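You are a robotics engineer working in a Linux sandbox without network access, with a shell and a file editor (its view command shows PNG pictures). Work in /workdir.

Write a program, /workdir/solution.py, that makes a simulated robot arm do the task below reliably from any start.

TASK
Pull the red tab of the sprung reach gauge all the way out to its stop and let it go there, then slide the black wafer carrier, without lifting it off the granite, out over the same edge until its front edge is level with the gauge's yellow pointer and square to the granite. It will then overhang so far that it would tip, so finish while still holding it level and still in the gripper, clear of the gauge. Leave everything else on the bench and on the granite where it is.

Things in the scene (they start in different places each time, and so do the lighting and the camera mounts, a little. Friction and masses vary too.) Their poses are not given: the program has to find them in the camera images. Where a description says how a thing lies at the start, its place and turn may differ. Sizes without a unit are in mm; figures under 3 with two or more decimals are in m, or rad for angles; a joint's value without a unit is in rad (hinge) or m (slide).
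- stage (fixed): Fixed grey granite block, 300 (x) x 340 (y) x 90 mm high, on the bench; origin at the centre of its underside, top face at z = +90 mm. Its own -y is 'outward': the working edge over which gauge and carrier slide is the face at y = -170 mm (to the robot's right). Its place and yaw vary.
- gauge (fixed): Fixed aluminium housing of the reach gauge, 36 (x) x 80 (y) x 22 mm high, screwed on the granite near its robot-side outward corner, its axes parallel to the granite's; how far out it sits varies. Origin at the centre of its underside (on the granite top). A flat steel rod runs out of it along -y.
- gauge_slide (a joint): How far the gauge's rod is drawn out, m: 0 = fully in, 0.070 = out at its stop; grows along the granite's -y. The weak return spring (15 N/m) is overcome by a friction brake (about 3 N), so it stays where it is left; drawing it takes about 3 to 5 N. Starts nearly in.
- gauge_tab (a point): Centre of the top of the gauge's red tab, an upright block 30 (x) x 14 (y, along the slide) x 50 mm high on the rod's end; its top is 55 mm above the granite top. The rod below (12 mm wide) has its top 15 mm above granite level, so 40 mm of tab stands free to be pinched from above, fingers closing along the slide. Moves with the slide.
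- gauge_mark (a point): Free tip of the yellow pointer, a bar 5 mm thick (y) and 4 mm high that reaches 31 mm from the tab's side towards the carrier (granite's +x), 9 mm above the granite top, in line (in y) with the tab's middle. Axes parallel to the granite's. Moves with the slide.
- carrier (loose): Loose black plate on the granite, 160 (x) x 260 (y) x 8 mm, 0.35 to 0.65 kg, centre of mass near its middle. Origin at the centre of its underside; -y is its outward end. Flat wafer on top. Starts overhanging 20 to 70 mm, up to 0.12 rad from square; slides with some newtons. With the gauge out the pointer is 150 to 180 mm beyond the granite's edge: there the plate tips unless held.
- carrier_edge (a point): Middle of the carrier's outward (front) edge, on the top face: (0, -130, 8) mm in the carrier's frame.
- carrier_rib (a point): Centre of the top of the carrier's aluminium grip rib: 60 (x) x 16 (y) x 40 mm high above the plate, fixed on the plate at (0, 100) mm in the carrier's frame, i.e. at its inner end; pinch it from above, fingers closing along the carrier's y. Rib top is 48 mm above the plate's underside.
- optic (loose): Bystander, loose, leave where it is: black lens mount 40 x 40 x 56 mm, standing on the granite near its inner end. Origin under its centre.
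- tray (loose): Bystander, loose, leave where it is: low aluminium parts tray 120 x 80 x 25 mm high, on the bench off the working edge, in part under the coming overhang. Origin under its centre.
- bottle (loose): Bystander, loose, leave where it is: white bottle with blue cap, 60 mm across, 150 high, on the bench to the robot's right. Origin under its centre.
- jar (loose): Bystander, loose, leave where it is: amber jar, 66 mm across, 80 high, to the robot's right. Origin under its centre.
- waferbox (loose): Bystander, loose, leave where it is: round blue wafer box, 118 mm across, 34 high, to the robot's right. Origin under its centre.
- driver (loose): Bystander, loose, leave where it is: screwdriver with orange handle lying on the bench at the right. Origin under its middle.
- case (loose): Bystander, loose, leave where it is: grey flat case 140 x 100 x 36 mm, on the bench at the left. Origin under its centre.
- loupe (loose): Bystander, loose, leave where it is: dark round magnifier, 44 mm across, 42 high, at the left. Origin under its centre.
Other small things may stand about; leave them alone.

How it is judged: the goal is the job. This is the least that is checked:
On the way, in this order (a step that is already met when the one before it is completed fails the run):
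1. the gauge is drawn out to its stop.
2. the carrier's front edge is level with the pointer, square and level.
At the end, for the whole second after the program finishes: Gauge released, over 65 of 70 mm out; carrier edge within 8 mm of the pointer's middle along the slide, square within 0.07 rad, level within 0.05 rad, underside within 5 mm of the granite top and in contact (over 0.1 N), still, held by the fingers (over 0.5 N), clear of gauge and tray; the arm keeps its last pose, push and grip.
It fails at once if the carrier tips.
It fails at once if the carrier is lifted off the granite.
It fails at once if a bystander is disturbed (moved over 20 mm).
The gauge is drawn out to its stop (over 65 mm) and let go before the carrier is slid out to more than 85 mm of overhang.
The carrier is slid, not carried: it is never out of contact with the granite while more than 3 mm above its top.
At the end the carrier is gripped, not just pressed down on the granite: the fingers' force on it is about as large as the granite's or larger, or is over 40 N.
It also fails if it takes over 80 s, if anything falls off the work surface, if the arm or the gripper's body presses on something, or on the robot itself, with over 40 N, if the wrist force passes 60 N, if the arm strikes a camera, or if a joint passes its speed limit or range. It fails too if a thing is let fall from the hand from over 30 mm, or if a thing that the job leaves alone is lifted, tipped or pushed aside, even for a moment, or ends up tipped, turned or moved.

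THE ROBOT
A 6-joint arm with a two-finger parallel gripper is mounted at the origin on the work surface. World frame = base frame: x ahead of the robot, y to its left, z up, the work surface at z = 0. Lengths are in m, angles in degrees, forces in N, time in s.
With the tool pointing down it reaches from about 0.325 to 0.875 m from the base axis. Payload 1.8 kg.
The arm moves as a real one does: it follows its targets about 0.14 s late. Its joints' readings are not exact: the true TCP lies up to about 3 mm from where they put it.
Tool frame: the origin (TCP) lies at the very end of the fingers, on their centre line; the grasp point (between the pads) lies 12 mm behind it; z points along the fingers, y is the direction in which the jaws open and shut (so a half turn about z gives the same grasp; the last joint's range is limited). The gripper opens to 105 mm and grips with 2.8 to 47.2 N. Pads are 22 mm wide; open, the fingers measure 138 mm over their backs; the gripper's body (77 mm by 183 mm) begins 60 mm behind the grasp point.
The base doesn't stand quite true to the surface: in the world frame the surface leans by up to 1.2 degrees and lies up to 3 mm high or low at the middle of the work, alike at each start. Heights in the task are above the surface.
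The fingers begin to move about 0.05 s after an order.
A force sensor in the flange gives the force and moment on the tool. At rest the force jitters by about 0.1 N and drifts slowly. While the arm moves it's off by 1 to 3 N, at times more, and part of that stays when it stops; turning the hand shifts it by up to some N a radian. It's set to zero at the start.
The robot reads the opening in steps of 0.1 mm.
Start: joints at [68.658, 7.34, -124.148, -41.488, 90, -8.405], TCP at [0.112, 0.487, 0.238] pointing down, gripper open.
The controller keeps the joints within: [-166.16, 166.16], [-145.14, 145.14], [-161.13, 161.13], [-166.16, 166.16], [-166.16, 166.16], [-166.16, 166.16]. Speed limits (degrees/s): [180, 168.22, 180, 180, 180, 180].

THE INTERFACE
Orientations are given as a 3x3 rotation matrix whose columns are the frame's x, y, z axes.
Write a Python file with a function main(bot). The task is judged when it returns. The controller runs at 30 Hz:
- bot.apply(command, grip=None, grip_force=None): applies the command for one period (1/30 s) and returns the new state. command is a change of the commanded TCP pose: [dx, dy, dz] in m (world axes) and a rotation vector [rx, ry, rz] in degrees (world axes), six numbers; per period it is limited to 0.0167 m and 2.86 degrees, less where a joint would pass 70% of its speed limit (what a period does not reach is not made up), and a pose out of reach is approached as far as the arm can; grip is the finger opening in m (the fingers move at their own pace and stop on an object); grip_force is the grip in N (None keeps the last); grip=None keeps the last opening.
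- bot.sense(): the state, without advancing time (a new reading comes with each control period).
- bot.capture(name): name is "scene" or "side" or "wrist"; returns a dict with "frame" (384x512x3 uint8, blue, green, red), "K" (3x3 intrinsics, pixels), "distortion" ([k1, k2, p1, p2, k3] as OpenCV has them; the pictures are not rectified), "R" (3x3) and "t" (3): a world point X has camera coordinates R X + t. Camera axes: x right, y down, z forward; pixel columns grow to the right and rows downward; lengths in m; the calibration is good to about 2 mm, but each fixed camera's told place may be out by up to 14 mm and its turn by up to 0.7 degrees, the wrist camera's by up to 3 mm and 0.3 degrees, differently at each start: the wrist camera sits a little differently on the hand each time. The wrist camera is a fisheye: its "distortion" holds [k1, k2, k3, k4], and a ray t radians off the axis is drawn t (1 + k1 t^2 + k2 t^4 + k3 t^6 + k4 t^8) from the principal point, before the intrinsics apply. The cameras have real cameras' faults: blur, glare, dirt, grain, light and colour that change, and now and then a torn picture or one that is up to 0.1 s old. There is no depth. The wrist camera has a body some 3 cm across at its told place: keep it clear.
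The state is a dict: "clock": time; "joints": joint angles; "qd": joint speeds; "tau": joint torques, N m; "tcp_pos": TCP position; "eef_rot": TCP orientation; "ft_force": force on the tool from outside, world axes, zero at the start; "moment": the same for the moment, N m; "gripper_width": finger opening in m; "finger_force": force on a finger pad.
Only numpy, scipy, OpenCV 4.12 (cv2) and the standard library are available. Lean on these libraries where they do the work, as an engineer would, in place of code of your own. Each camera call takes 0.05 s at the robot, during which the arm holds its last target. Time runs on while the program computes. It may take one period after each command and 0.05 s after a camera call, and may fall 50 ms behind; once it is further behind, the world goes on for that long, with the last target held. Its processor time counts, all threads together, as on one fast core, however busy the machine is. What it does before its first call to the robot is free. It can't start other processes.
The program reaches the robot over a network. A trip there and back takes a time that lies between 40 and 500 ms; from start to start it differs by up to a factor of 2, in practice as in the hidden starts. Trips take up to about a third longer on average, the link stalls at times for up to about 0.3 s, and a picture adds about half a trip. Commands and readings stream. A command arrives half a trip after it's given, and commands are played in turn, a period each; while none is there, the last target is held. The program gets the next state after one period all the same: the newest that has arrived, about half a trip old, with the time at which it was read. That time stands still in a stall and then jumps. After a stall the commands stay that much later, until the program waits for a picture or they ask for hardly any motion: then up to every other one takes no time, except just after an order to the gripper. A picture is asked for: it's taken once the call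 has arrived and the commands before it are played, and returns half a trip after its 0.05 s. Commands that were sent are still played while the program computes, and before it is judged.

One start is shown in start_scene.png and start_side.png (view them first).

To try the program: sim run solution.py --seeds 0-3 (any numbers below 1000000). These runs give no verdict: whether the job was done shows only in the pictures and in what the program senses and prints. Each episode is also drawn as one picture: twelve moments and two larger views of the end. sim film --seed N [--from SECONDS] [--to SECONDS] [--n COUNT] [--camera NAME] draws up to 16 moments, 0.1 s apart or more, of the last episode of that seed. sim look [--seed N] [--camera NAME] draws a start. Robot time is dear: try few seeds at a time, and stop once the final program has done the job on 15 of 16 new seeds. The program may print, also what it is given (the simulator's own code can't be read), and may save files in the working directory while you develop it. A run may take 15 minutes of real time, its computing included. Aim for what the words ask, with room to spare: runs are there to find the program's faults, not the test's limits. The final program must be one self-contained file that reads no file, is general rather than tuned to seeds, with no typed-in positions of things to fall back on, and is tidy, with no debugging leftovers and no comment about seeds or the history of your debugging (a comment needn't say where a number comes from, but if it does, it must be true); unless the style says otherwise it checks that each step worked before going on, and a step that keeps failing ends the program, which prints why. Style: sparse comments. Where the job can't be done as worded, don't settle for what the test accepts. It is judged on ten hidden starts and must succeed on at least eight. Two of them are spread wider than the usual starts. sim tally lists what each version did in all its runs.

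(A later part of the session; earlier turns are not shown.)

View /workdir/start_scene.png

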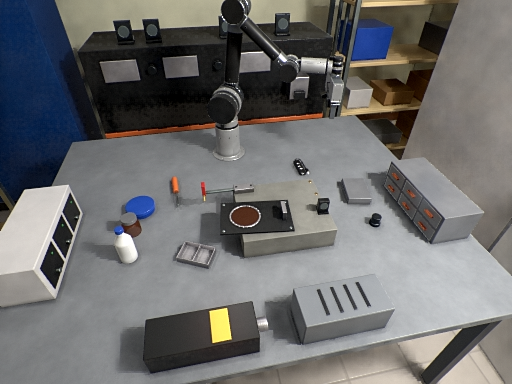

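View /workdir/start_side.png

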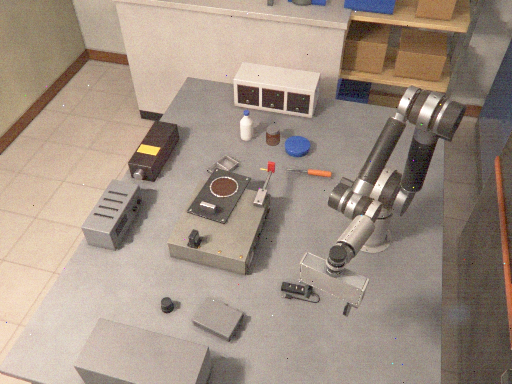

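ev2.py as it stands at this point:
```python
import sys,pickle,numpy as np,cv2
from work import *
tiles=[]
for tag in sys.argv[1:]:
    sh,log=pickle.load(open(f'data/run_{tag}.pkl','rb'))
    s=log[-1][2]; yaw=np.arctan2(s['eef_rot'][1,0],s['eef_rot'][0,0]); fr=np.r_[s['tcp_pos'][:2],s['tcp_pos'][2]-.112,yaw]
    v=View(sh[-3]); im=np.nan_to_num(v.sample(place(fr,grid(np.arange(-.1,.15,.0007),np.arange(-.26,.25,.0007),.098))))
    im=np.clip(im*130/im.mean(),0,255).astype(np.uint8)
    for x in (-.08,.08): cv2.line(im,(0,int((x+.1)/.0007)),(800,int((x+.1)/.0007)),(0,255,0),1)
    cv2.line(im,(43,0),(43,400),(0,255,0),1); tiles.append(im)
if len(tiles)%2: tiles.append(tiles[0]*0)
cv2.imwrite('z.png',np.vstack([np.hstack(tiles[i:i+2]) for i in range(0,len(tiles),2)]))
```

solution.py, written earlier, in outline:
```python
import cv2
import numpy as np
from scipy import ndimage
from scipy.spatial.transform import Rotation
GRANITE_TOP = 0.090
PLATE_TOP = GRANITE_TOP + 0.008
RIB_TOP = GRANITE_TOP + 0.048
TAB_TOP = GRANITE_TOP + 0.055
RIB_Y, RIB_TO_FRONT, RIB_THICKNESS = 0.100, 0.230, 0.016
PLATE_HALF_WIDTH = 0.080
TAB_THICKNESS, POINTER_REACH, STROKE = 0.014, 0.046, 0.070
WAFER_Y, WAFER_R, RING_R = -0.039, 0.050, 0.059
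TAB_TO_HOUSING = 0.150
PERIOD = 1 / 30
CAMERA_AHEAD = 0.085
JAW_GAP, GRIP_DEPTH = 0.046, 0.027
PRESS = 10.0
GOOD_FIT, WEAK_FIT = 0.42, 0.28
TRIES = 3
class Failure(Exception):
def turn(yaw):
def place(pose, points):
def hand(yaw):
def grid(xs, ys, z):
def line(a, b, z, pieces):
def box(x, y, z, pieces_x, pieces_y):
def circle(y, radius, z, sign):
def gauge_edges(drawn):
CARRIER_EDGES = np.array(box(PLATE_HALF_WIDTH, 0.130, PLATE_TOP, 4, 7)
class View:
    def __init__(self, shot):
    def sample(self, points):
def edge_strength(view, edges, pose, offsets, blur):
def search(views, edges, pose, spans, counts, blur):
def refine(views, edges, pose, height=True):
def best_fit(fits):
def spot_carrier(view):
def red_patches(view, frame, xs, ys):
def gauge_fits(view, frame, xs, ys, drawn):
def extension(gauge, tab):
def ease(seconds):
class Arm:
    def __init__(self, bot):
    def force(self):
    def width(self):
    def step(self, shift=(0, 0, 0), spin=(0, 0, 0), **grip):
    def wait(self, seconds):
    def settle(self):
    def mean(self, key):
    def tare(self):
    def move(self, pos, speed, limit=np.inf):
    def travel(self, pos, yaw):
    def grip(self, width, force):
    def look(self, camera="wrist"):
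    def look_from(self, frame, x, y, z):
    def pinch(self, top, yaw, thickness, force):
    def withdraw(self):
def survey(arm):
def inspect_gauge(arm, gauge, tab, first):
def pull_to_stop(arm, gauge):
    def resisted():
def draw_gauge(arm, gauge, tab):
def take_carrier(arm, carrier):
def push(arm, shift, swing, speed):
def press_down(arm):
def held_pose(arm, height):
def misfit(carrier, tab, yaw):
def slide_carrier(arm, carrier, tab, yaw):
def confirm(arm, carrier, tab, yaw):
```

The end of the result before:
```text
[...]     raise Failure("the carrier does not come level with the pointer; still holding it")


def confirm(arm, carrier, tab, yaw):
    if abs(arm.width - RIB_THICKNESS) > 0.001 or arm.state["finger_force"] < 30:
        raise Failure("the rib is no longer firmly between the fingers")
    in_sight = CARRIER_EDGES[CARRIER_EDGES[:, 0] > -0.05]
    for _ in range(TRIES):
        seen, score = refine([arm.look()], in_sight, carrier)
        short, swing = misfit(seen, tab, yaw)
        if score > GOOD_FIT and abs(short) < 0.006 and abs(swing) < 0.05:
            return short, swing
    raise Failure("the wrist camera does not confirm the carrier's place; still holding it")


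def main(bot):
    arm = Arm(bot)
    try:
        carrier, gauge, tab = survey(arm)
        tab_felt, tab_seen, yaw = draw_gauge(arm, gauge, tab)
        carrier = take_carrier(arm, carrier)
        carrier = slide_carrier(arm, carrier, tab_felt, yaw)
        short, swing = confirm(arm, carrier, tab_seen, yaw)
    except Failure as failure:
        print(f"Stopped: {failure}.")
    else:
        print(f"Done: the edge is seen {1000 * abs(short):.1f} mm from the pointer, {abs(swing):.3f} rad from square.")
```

```bash
cd /workdir; sim run solution.py --seeds 5000-5003; sim run solution.py --seeds 5004-5007
```

```text
seed 5000: ran (40.4 s, 0.68 s of it while the program computed)
  peaks (forces smoothed over 0.04 s; joint_speed as a share of its limit): {'wrist_N': 28.98, 'joint_speed': 0.38}
  printed:
    Done: the edge is seen 0.2 mm from the pointer, 0.000 rad from square.
seed 5001: ran (38.53 s, 0.63 s of it while the program computed)
  peaks (forces smoothed over 0.04 s; joint_speed as a share of its limit): {'wrist_N': 19.55, 'joint_speed': 0.33}
  printed:
    Done: the edge is seen 0.2 mm from the pointer, 0.040 rad from square.
seed 5002: ran (39.06 s, 0.7 s of it while the program computed)
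  peaks (forces smoothed over 0.04 s; joint_speed as a share of its limit): {'wrist_N': 28.41, 'joint_speed': 0.39}
  printed:
    Done: the edge is seen 0.5 mm from the pointer, 0.003 rad from square.
seed 5003: ran (42.18 s, 0.65 s of it while the program computed)
  peaks (forces smoothed over 0.04 s; joint_speed as a share of its limit): {'wrist_N': 20.1, 'joint_speed': 0.32}
  printed:
    Done: the edge is seen 2.6 mm from the pointer, 0.004 rad from square.
seed 5000 drawn, picture: /workdir/pics/film_21_5000.png
seed 5001 drawn, picture: /workdir/pics/film_21_5001.png
seed 5002 drawn, picture: /workdir/pics/film_21_5002.png
seed 5003 drawn, picture: /workdir/pics/film_21_5003.png
4 run
seed 5004: ran (40.78 s, 0.66 s of it while the program computed)
  peaks (forces smoothed over 0.04 s; joint_speed as a share of its limit): {'wrist_N': 20.25, 'joint_speed': 0.32}
  printed:
    Done: the edge is seen 0.6 mm from the pointer, 0.005 rad from square.
seed 5005: ran (38.94 s, 0.66 s of it while the program computed)
  peaks (forces smoothed over 0.04 s; joint_speed as a share of its limit): {'wrist_N': 24.66, 'joint_speed': 0.33}
  printed:
    Done: the edge is seen 0.8 mm from the pointer, 0.031 rad from square.
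seed 5006: ran (41.58 s, 1.1 s of it while the program computed)
  peaks (forces smoothed over 0.04 s; joint_speed as a share of its limit): {'wrist_N': 28.27, 'joint_speed': 0.34}
  printed:
    Done: the edge is seen 3.4 mm from the pointer, 0.009 rad from square.
seed 5007: ran (12.69 s, 1.3 s of it while the program computed)
  peaks (forces smoothed over 0.04 s; joint_speed as a share of its limit): {'wrist_N': 0.83, 'joint_speed': 0.22}
  printed:
    Stopped: cannot find the carrier and the gauge in the pictures.
seed 5004 drawn, picture: /workdir/pics/film_25_5004.png
seed 5005 drawn, picture: /workdir/pics/film_25_5005.png
seed 5006 drawn, picture: /workdir/pics/film_25_5006.png
seed 5007 drawn, picture: /workdir/pics/film_25_5007.png
4 run
```

```bash
cd /workdir; cat work.py rec.py > dev.py; (sim run dev.py --seeds 5007; sim run dev.py --seeds 5001) | tee o3.txt; python3 - <<'E'
import pickle,cv2,numpy as np,re
t=re.findall(r'record (\d+)',open('o3.txt').read())
sh,_=pickle.load(open(f'data/run_{t[0]}.pkl','rb')); im=[c['frame'] for c in sh][:9]; im+=[im[0]*0]*(9-len(im))
cv2.imwrite('z1.png',np.vstack([np.hstack(im[i:i+3]) for i in (0,3,6)]))
E
python3 ev2.py $(grep record o3.txt | awk '{print $2}'|tail -1) 2189296 2185590 2189346
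```

View /workdir/z1.png

View /workdir/z.png

```text
seed 5007: ran (13.98 s, 1.07 s of it while the program computed)
  peaks (forces smoothed over 0.04 s; joint_speed as a share of its limit): {'wrist_N': 0.8, 'joint_speed': 0.22}
  printed:
    rough [ 0.5857 -0.0788  0.      0.175 ] 0.5305055710515673
    carrier [ 0.5843 -0.0678 -0.001   0.1817] 0.4129970049610453
    rough [ 0.5857 -0.0788  0.      0.175 ] 0.5282471844478208
    carrier [ 0.5843 -0.0675 -0.0003  0.1777] 0.43314181695464915
    gauge [ 0.3187 -0.2381 -0.0003  0.4097] 0.205 [ 0.3698 -0.384   0.1197] 0.0041
    rough [ 0.5857 -0.0788  0.      0.175 ] 0.5291043062029263
    carrier [ 0.5849 -0.0671 -0.002   0.179 ] 0.4233627441781555
    Stopped: cannot find the carrier and the gauge in the pictures.
    record 2190695
seed 5007 drawn, picture: /workdir/pics/film_26_5007.png
1 run
seed 5001: ran (39.23 s, 0.44 s of it while the program computed)
  peaks (forces smoothed over 0.04 s; joint_speed as a share of its limit): {'wrist_N': 19.44, 'joint_speed': 0.33}
  printed:
    rough [0.6018 0.0258 0.     0.15  ] 0.5023966776071099
    carrier [ 0.6272 -0.0001  0.0017  0.1687] 0.5717798060484663
    gauge [ 0.4586 -0.0581  0.0017  0.1593] 0.523 [ 0.476  -0.2212  0.1217] 0.0138
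    gauge [ 0.4568 -0.0617  0.0017  0.1713] 0.536 [ 0.4818 -0.2111  0.1217] 0.0015
    to_go 0.06344930224699402 0.014058000000000001 [-1.2127  1.8082  1.0313]
    stop [-7.399  13.9418 11.3241] 0.014342 0.008924452971863969
    gauge [ 0.4576 -0.0632  0.0017  0.1553] 0.513 [ 0.4915 -0.2787  0.1217] 0.0681
    take [ 0.6279 -0.0024 -0.0013  0.1553] 0.5419121607259296
    slide 0.05020564738448985 0.1176224407650471 0.00800000000000009
    trim 0.0044107147293987745 -0.0029998296693813375 [-0.1136  2.9739 10.1316] 0.015762
    trim 1.7981533778222858e-05 2.4681794219438835e-05 [-0.312   3.3558 10.466 ] 0.015762
    Done: the edge is seen 0.1 mm from the pointer, 0.039 rad from square.
    record 2191024
seed 5001 drawn, picture: /workdir/pics/film_27_5001.png
1 run
```

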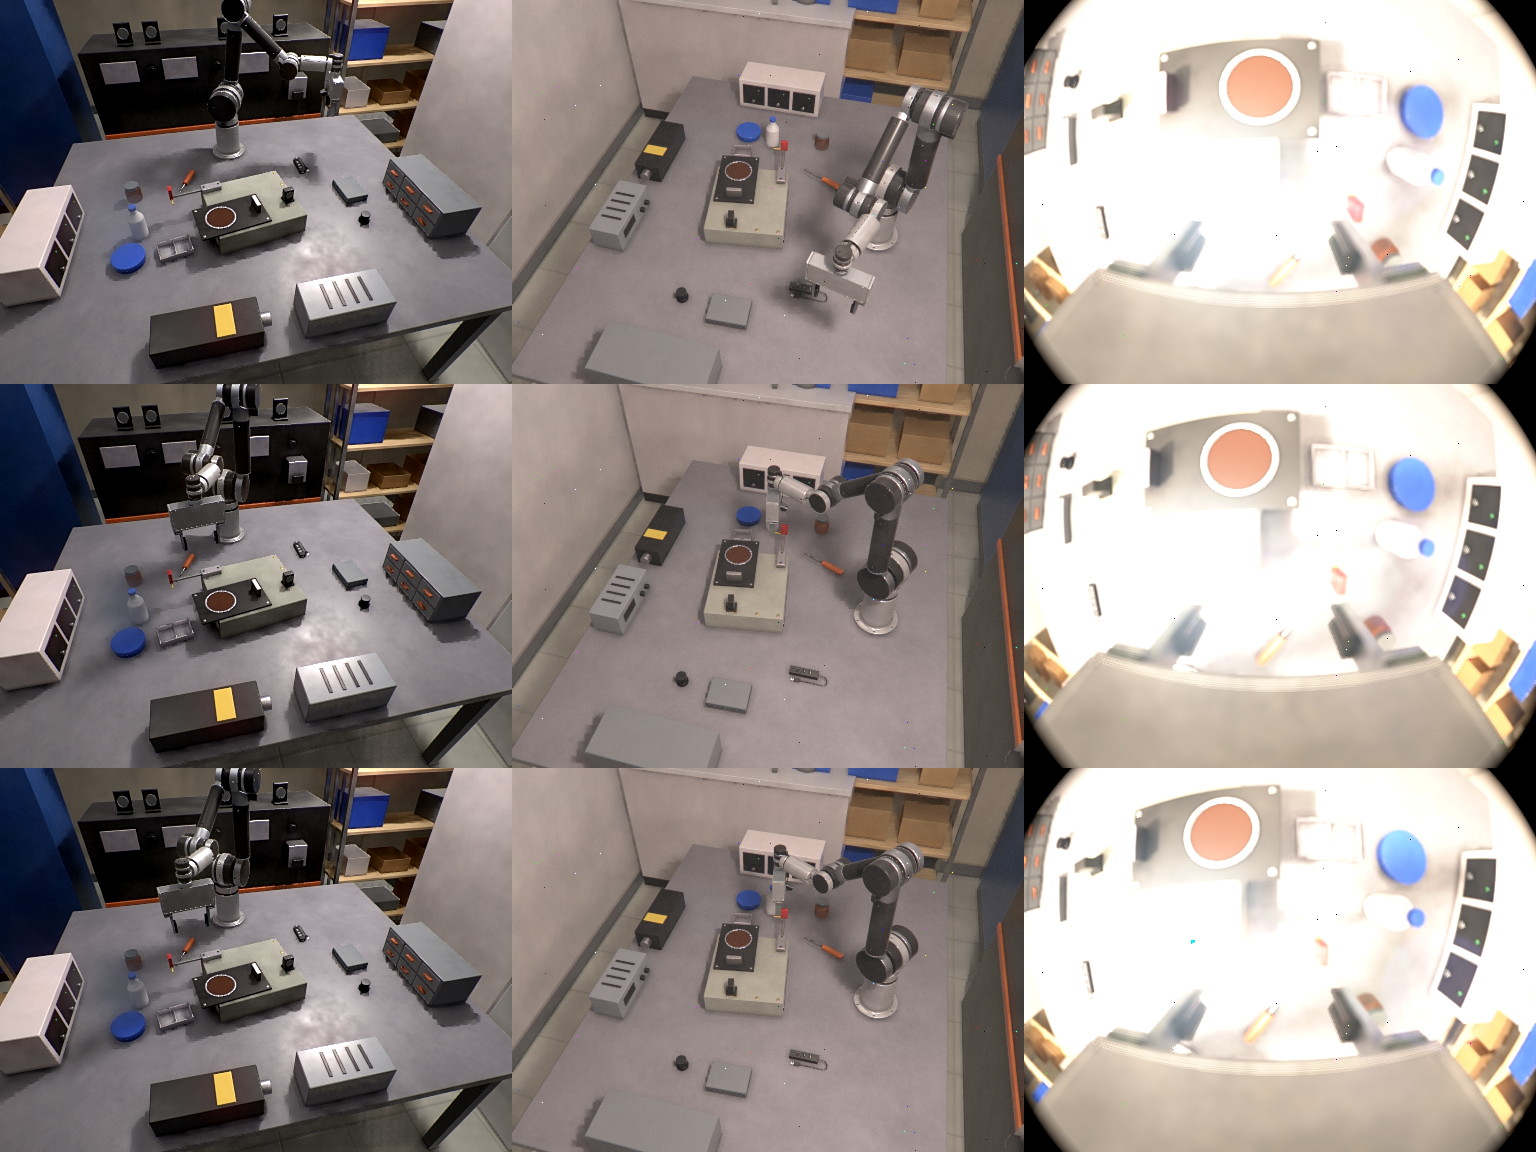

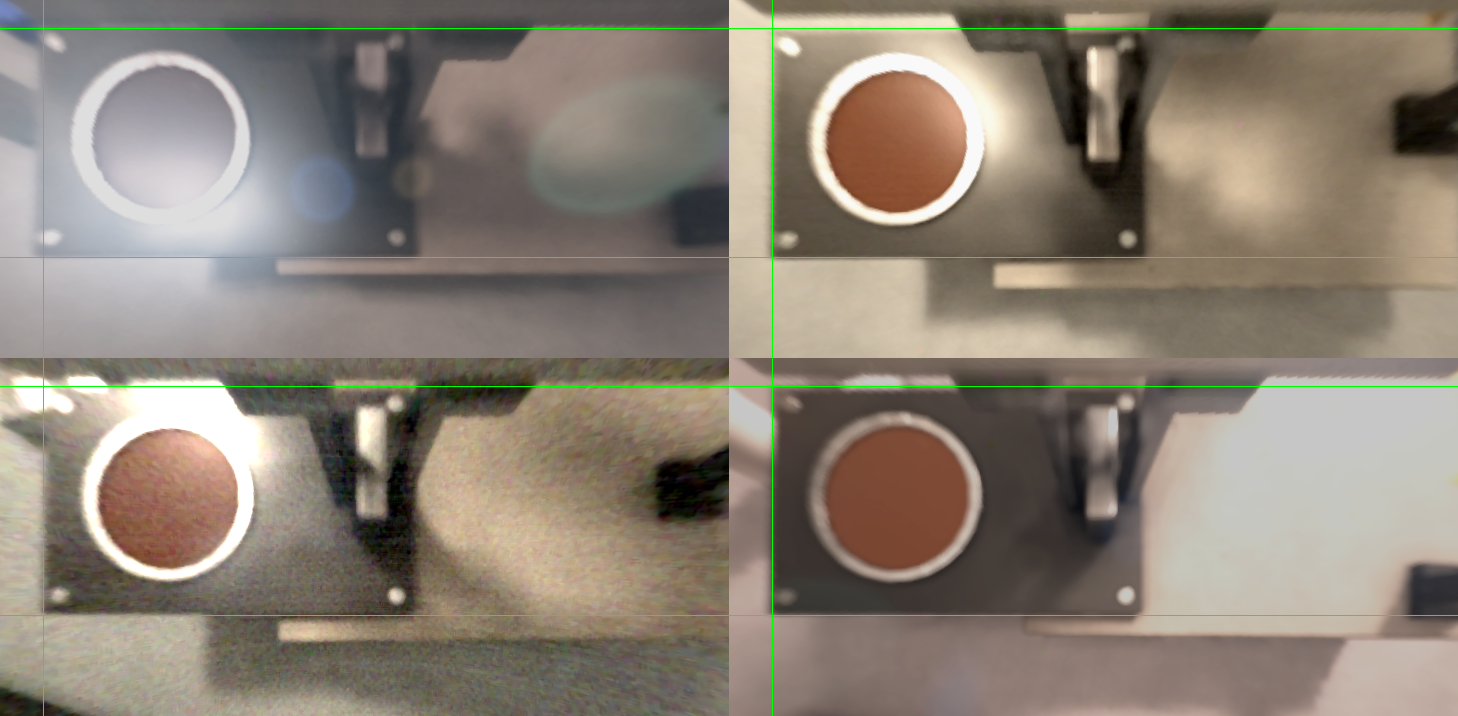

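```bash
cd /workdir; cat > off2.py <<'E'
import glob,pickle,numpy as np,cv2,time
from solution import *
np.set_printoptions(precision=1,suppress=True,floatmode='fixed')
GR=np.array(box(.15,.17,GRANITE_TOP,8,9))
for fn in sorted(glob.glob('data/run_*')):
    sh,log=pickle.load(open(fn,'rb')); out=fn[-11:-4]
    v=View(sh[2]); c,sc=refine([v],CARRIER_EDGES,spot_carrier(v)[0])
    f,s=best_fit(gauge_fits(v,c,(-.28,-.09),(-.32,-.09),.01))
    if s>.3: (g0,t0),_=best_fit(gauge_fits(View(sh[3]),np.r_[f[1][:2],f[0][2:]],(-.04,.04),(-.04,.04),extension(*f)))
    else: g0,t0=c,c[:3]
    G=turn(g0[3]); V=[];T=[]
    for k in (0,1):
        w=View(sh[k]); w.image=cv2.GaussianBlur(sh[k]['frame'],(0,0),.5).astype(np.float32)
        p,_=search([w],CARRIER_EDGES,c,(.04,.04,0,0),(27,27,1,1),.003); p,ps=refine([w],CARRIER_EDGES,p,False)
        d=(p-c)[:3]; w.t=w.t+w.R@d; w.eye=w.eye-d; V.append(w)
        f,s=best_fit(gauge_fits(w,c,(-.28,-.09),(-.32,-.09),.01))
        out+=' | %.2f %.2f '%(ps,s)+(f'{1e3*((f[1]-t0)@G)[:2]} {1e3*((f[0]-g0)[:3]@G)[:2]} {f[0][3]-g0[3]:.3f}' if f else '-')
    t=time.time()
    gr,s=best_fit(search(V+[v],GR,np.r_[place(c,[0,-.085,0])+turn(y)@[-.045,.17,0],y],(.04,.04,0,.02),(21,21,1,3),.003) for y in c[3]+np.arange(-.18,.19,.06))
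    gr,s=refine(V+[v],GR,gr,False)
    out+=f' | granite {s:.2f} {gr[3]-g0[3]:.3f} {1e3*((g0-gr)[:3]@G)[:2]} {1e3*((c-gr)[:3]@G)[:2]} {time.time()-t:.1f}s'
    print(out)
E
python3 off2.py
```

```text
2175518 | 0.51 0.55 [-0.8  2.8] [6.3 1.1] -0.015 | 0.55 0.45 [1.3 5.1] [0.6 6.1] -0.024 | granite 0.42 -0.007 [-121.2 -108.8] [ 52.5 -81.6] 0.4s
2175567 | 0.43 0.58 [2.7 4.8] [ 9.8 -1.2] -0.013 | 0.54 0.48 [0.6 4.5] [4.2 6.0] -0.001 | granite 0.41 -0.011 [-124.8 -118.5] [ 38.6 -74.5] 0.3s
2178955 | 0.51 0.54 [-1.0  6.0] [7.6 1.2] -0.025 | 0.55 0.49 [-1.0  0.8] [-2.5 10.5] 0.005 | granite 0.37 -0.008 [-120.9 -117.5] [ 41.5 -88.1] 0.4s
2178998 | 0.55 0.50 [-5.6  1.4] [ 4.0 -1.1] -0.020 | 0.55 0.51 [1.0 4.7] [ 0.2 16.3] -0.004 | granite 0.45 -0.001 [-122.4 -118.0] [ 58.1 -77.3] 0.3s
2179021 | 0.51 0.55 [-0.9  3.5] [6.3 1.1] -0.015 | 0.55 0.45 [1.1 5.7] [0.3 6.1] -0.024 | granite 0.41 -0.008 [-120.9 -109.0] [ 52.5 -81.4] 0.3s
2179070 | 0.56 0.54 [9.4 0.7] [0.9 0.9] -0.015 | 0.54 0.51 [2.9 2.6] [2.8 3.6] 0.004 | granite 0.36 -0.016 [-107.9 -119.0] [ 65.2 -66.1] 0.3s
2184796 | 0.52 0.58 [-4.3  5.6] [6.2 2.9] -0.015 | 0.54 0.47 [0.8 4.7] [3.6 7.4] -0.005 | granite 0.43 -0.012 [-125.3 -123.6] [  42.4 -109.5] 0.3s
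2185590 | 0.54 0.47 [-3.9  6.5] [31.4 -4.7] -0.228 | 0.55 0.56 [ 0.1 -0.7] [-0.1  6.5] 0.004 | granite 0.42 0.019 [-120.1 -115.0] [ 44.7 -60.5] 0.3s
2186256 | 0.51 0.52 [-5.3  5.9] [5.6 1.5] -0.032 | 0.52 0.54 [1.9 3.2] [3.8 3.9] -0.019 | granite 0.41 -0.004 [-123.9 -111.9] [ 44.8 -74.5] 0.4s
2186863 | 0.52 0.56 [12.9  2.3] [5.6 1.1] 0.001 | 0.55 0.46 [2.7 3.4] [3.0 5.0] 0.031 | granite 0.39 0.008 [-121.2 -107.3] [ 45.0 -70.7] 0.4s
2187203 | 0.50 0.54 [0.5 4.8] [ 9.5 -3.2] -0.005 | 0.54 0.55 [1.9 2.1] [1.5 7.3] -0.013 | granite 0.38 -0.040 [-123.2 -104.7] [ 56.5 -89.9] 0.3s
2187538 | 0.53 0.50 [-2.6  3.2] [8.5 2.8] -0.036 | 0.55 0.43 [-0.2  3.2] [1.3 6.5] -0.029 | granite 0.36 -0.009 [-124.2 -117.8] [  55.4 -100.9] 0.3s
2189296 | 0.53 0.54 [-4.1  5.8] [ 4.8 -0.5] -0.024 | 0.57 0.56 [1.2 0.6] [-0.7  5.5] -0.009 | granite 0.39 0.016 [-121.2 -106.3] [ 44.4 -73.2] 0.3s
2189307 | 0.53 0.51 [-3.6  2.9] [4.4 1.4] 0.005 | 0.55 0.53 [-2.2 -0.2] [-2.2  5.5] 0.008 | granite 0.39 0.011 [-120.2 -121.4] [  45.3 -108.4] 0.3s
2189346 | 0.52 0.54 [0.4 5.2] [10.2  1.6] -0.027 | 0.54 0.52 [1.9 3.1] [4.2 3.0] -0.017 | granite 0.37 -0.012 [-125.4 -118.4] [ 47.1 -79.2] 0.3s
2189352 | 0.55 0.54 [-22.8   2.8] [6.6 3.8] -0.063 | 0.54 0.55 [ 5.9 -0.5] [4.0 2.2] -0.000 | granite 0.47 -0.008 [-124.6 -113.6] [ 42.1 -62.9] 0.3s
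2190695 | 0.56 0.55 [-197.5 -185.4] [-178.9  -21.4] -0.028 | 0.54 0.45 [-184.7 -187.7] [-182.0  -19.7] -0.005 | granite 0.34 -0.032 [  54.7 -105.6] [  54.7 -105.6] 0.3s
2191024 | 0.52 0.49 [-1.6  4.2] [27.8 -0.2] -0.144 | 0.53 0.47 [ 1.9 -0.6] [ 4.0 10.3] -0.020 | granite 0.38 -0.015 [-124.5 -110.7] [ 53.8 -79.2] 0.3s
```

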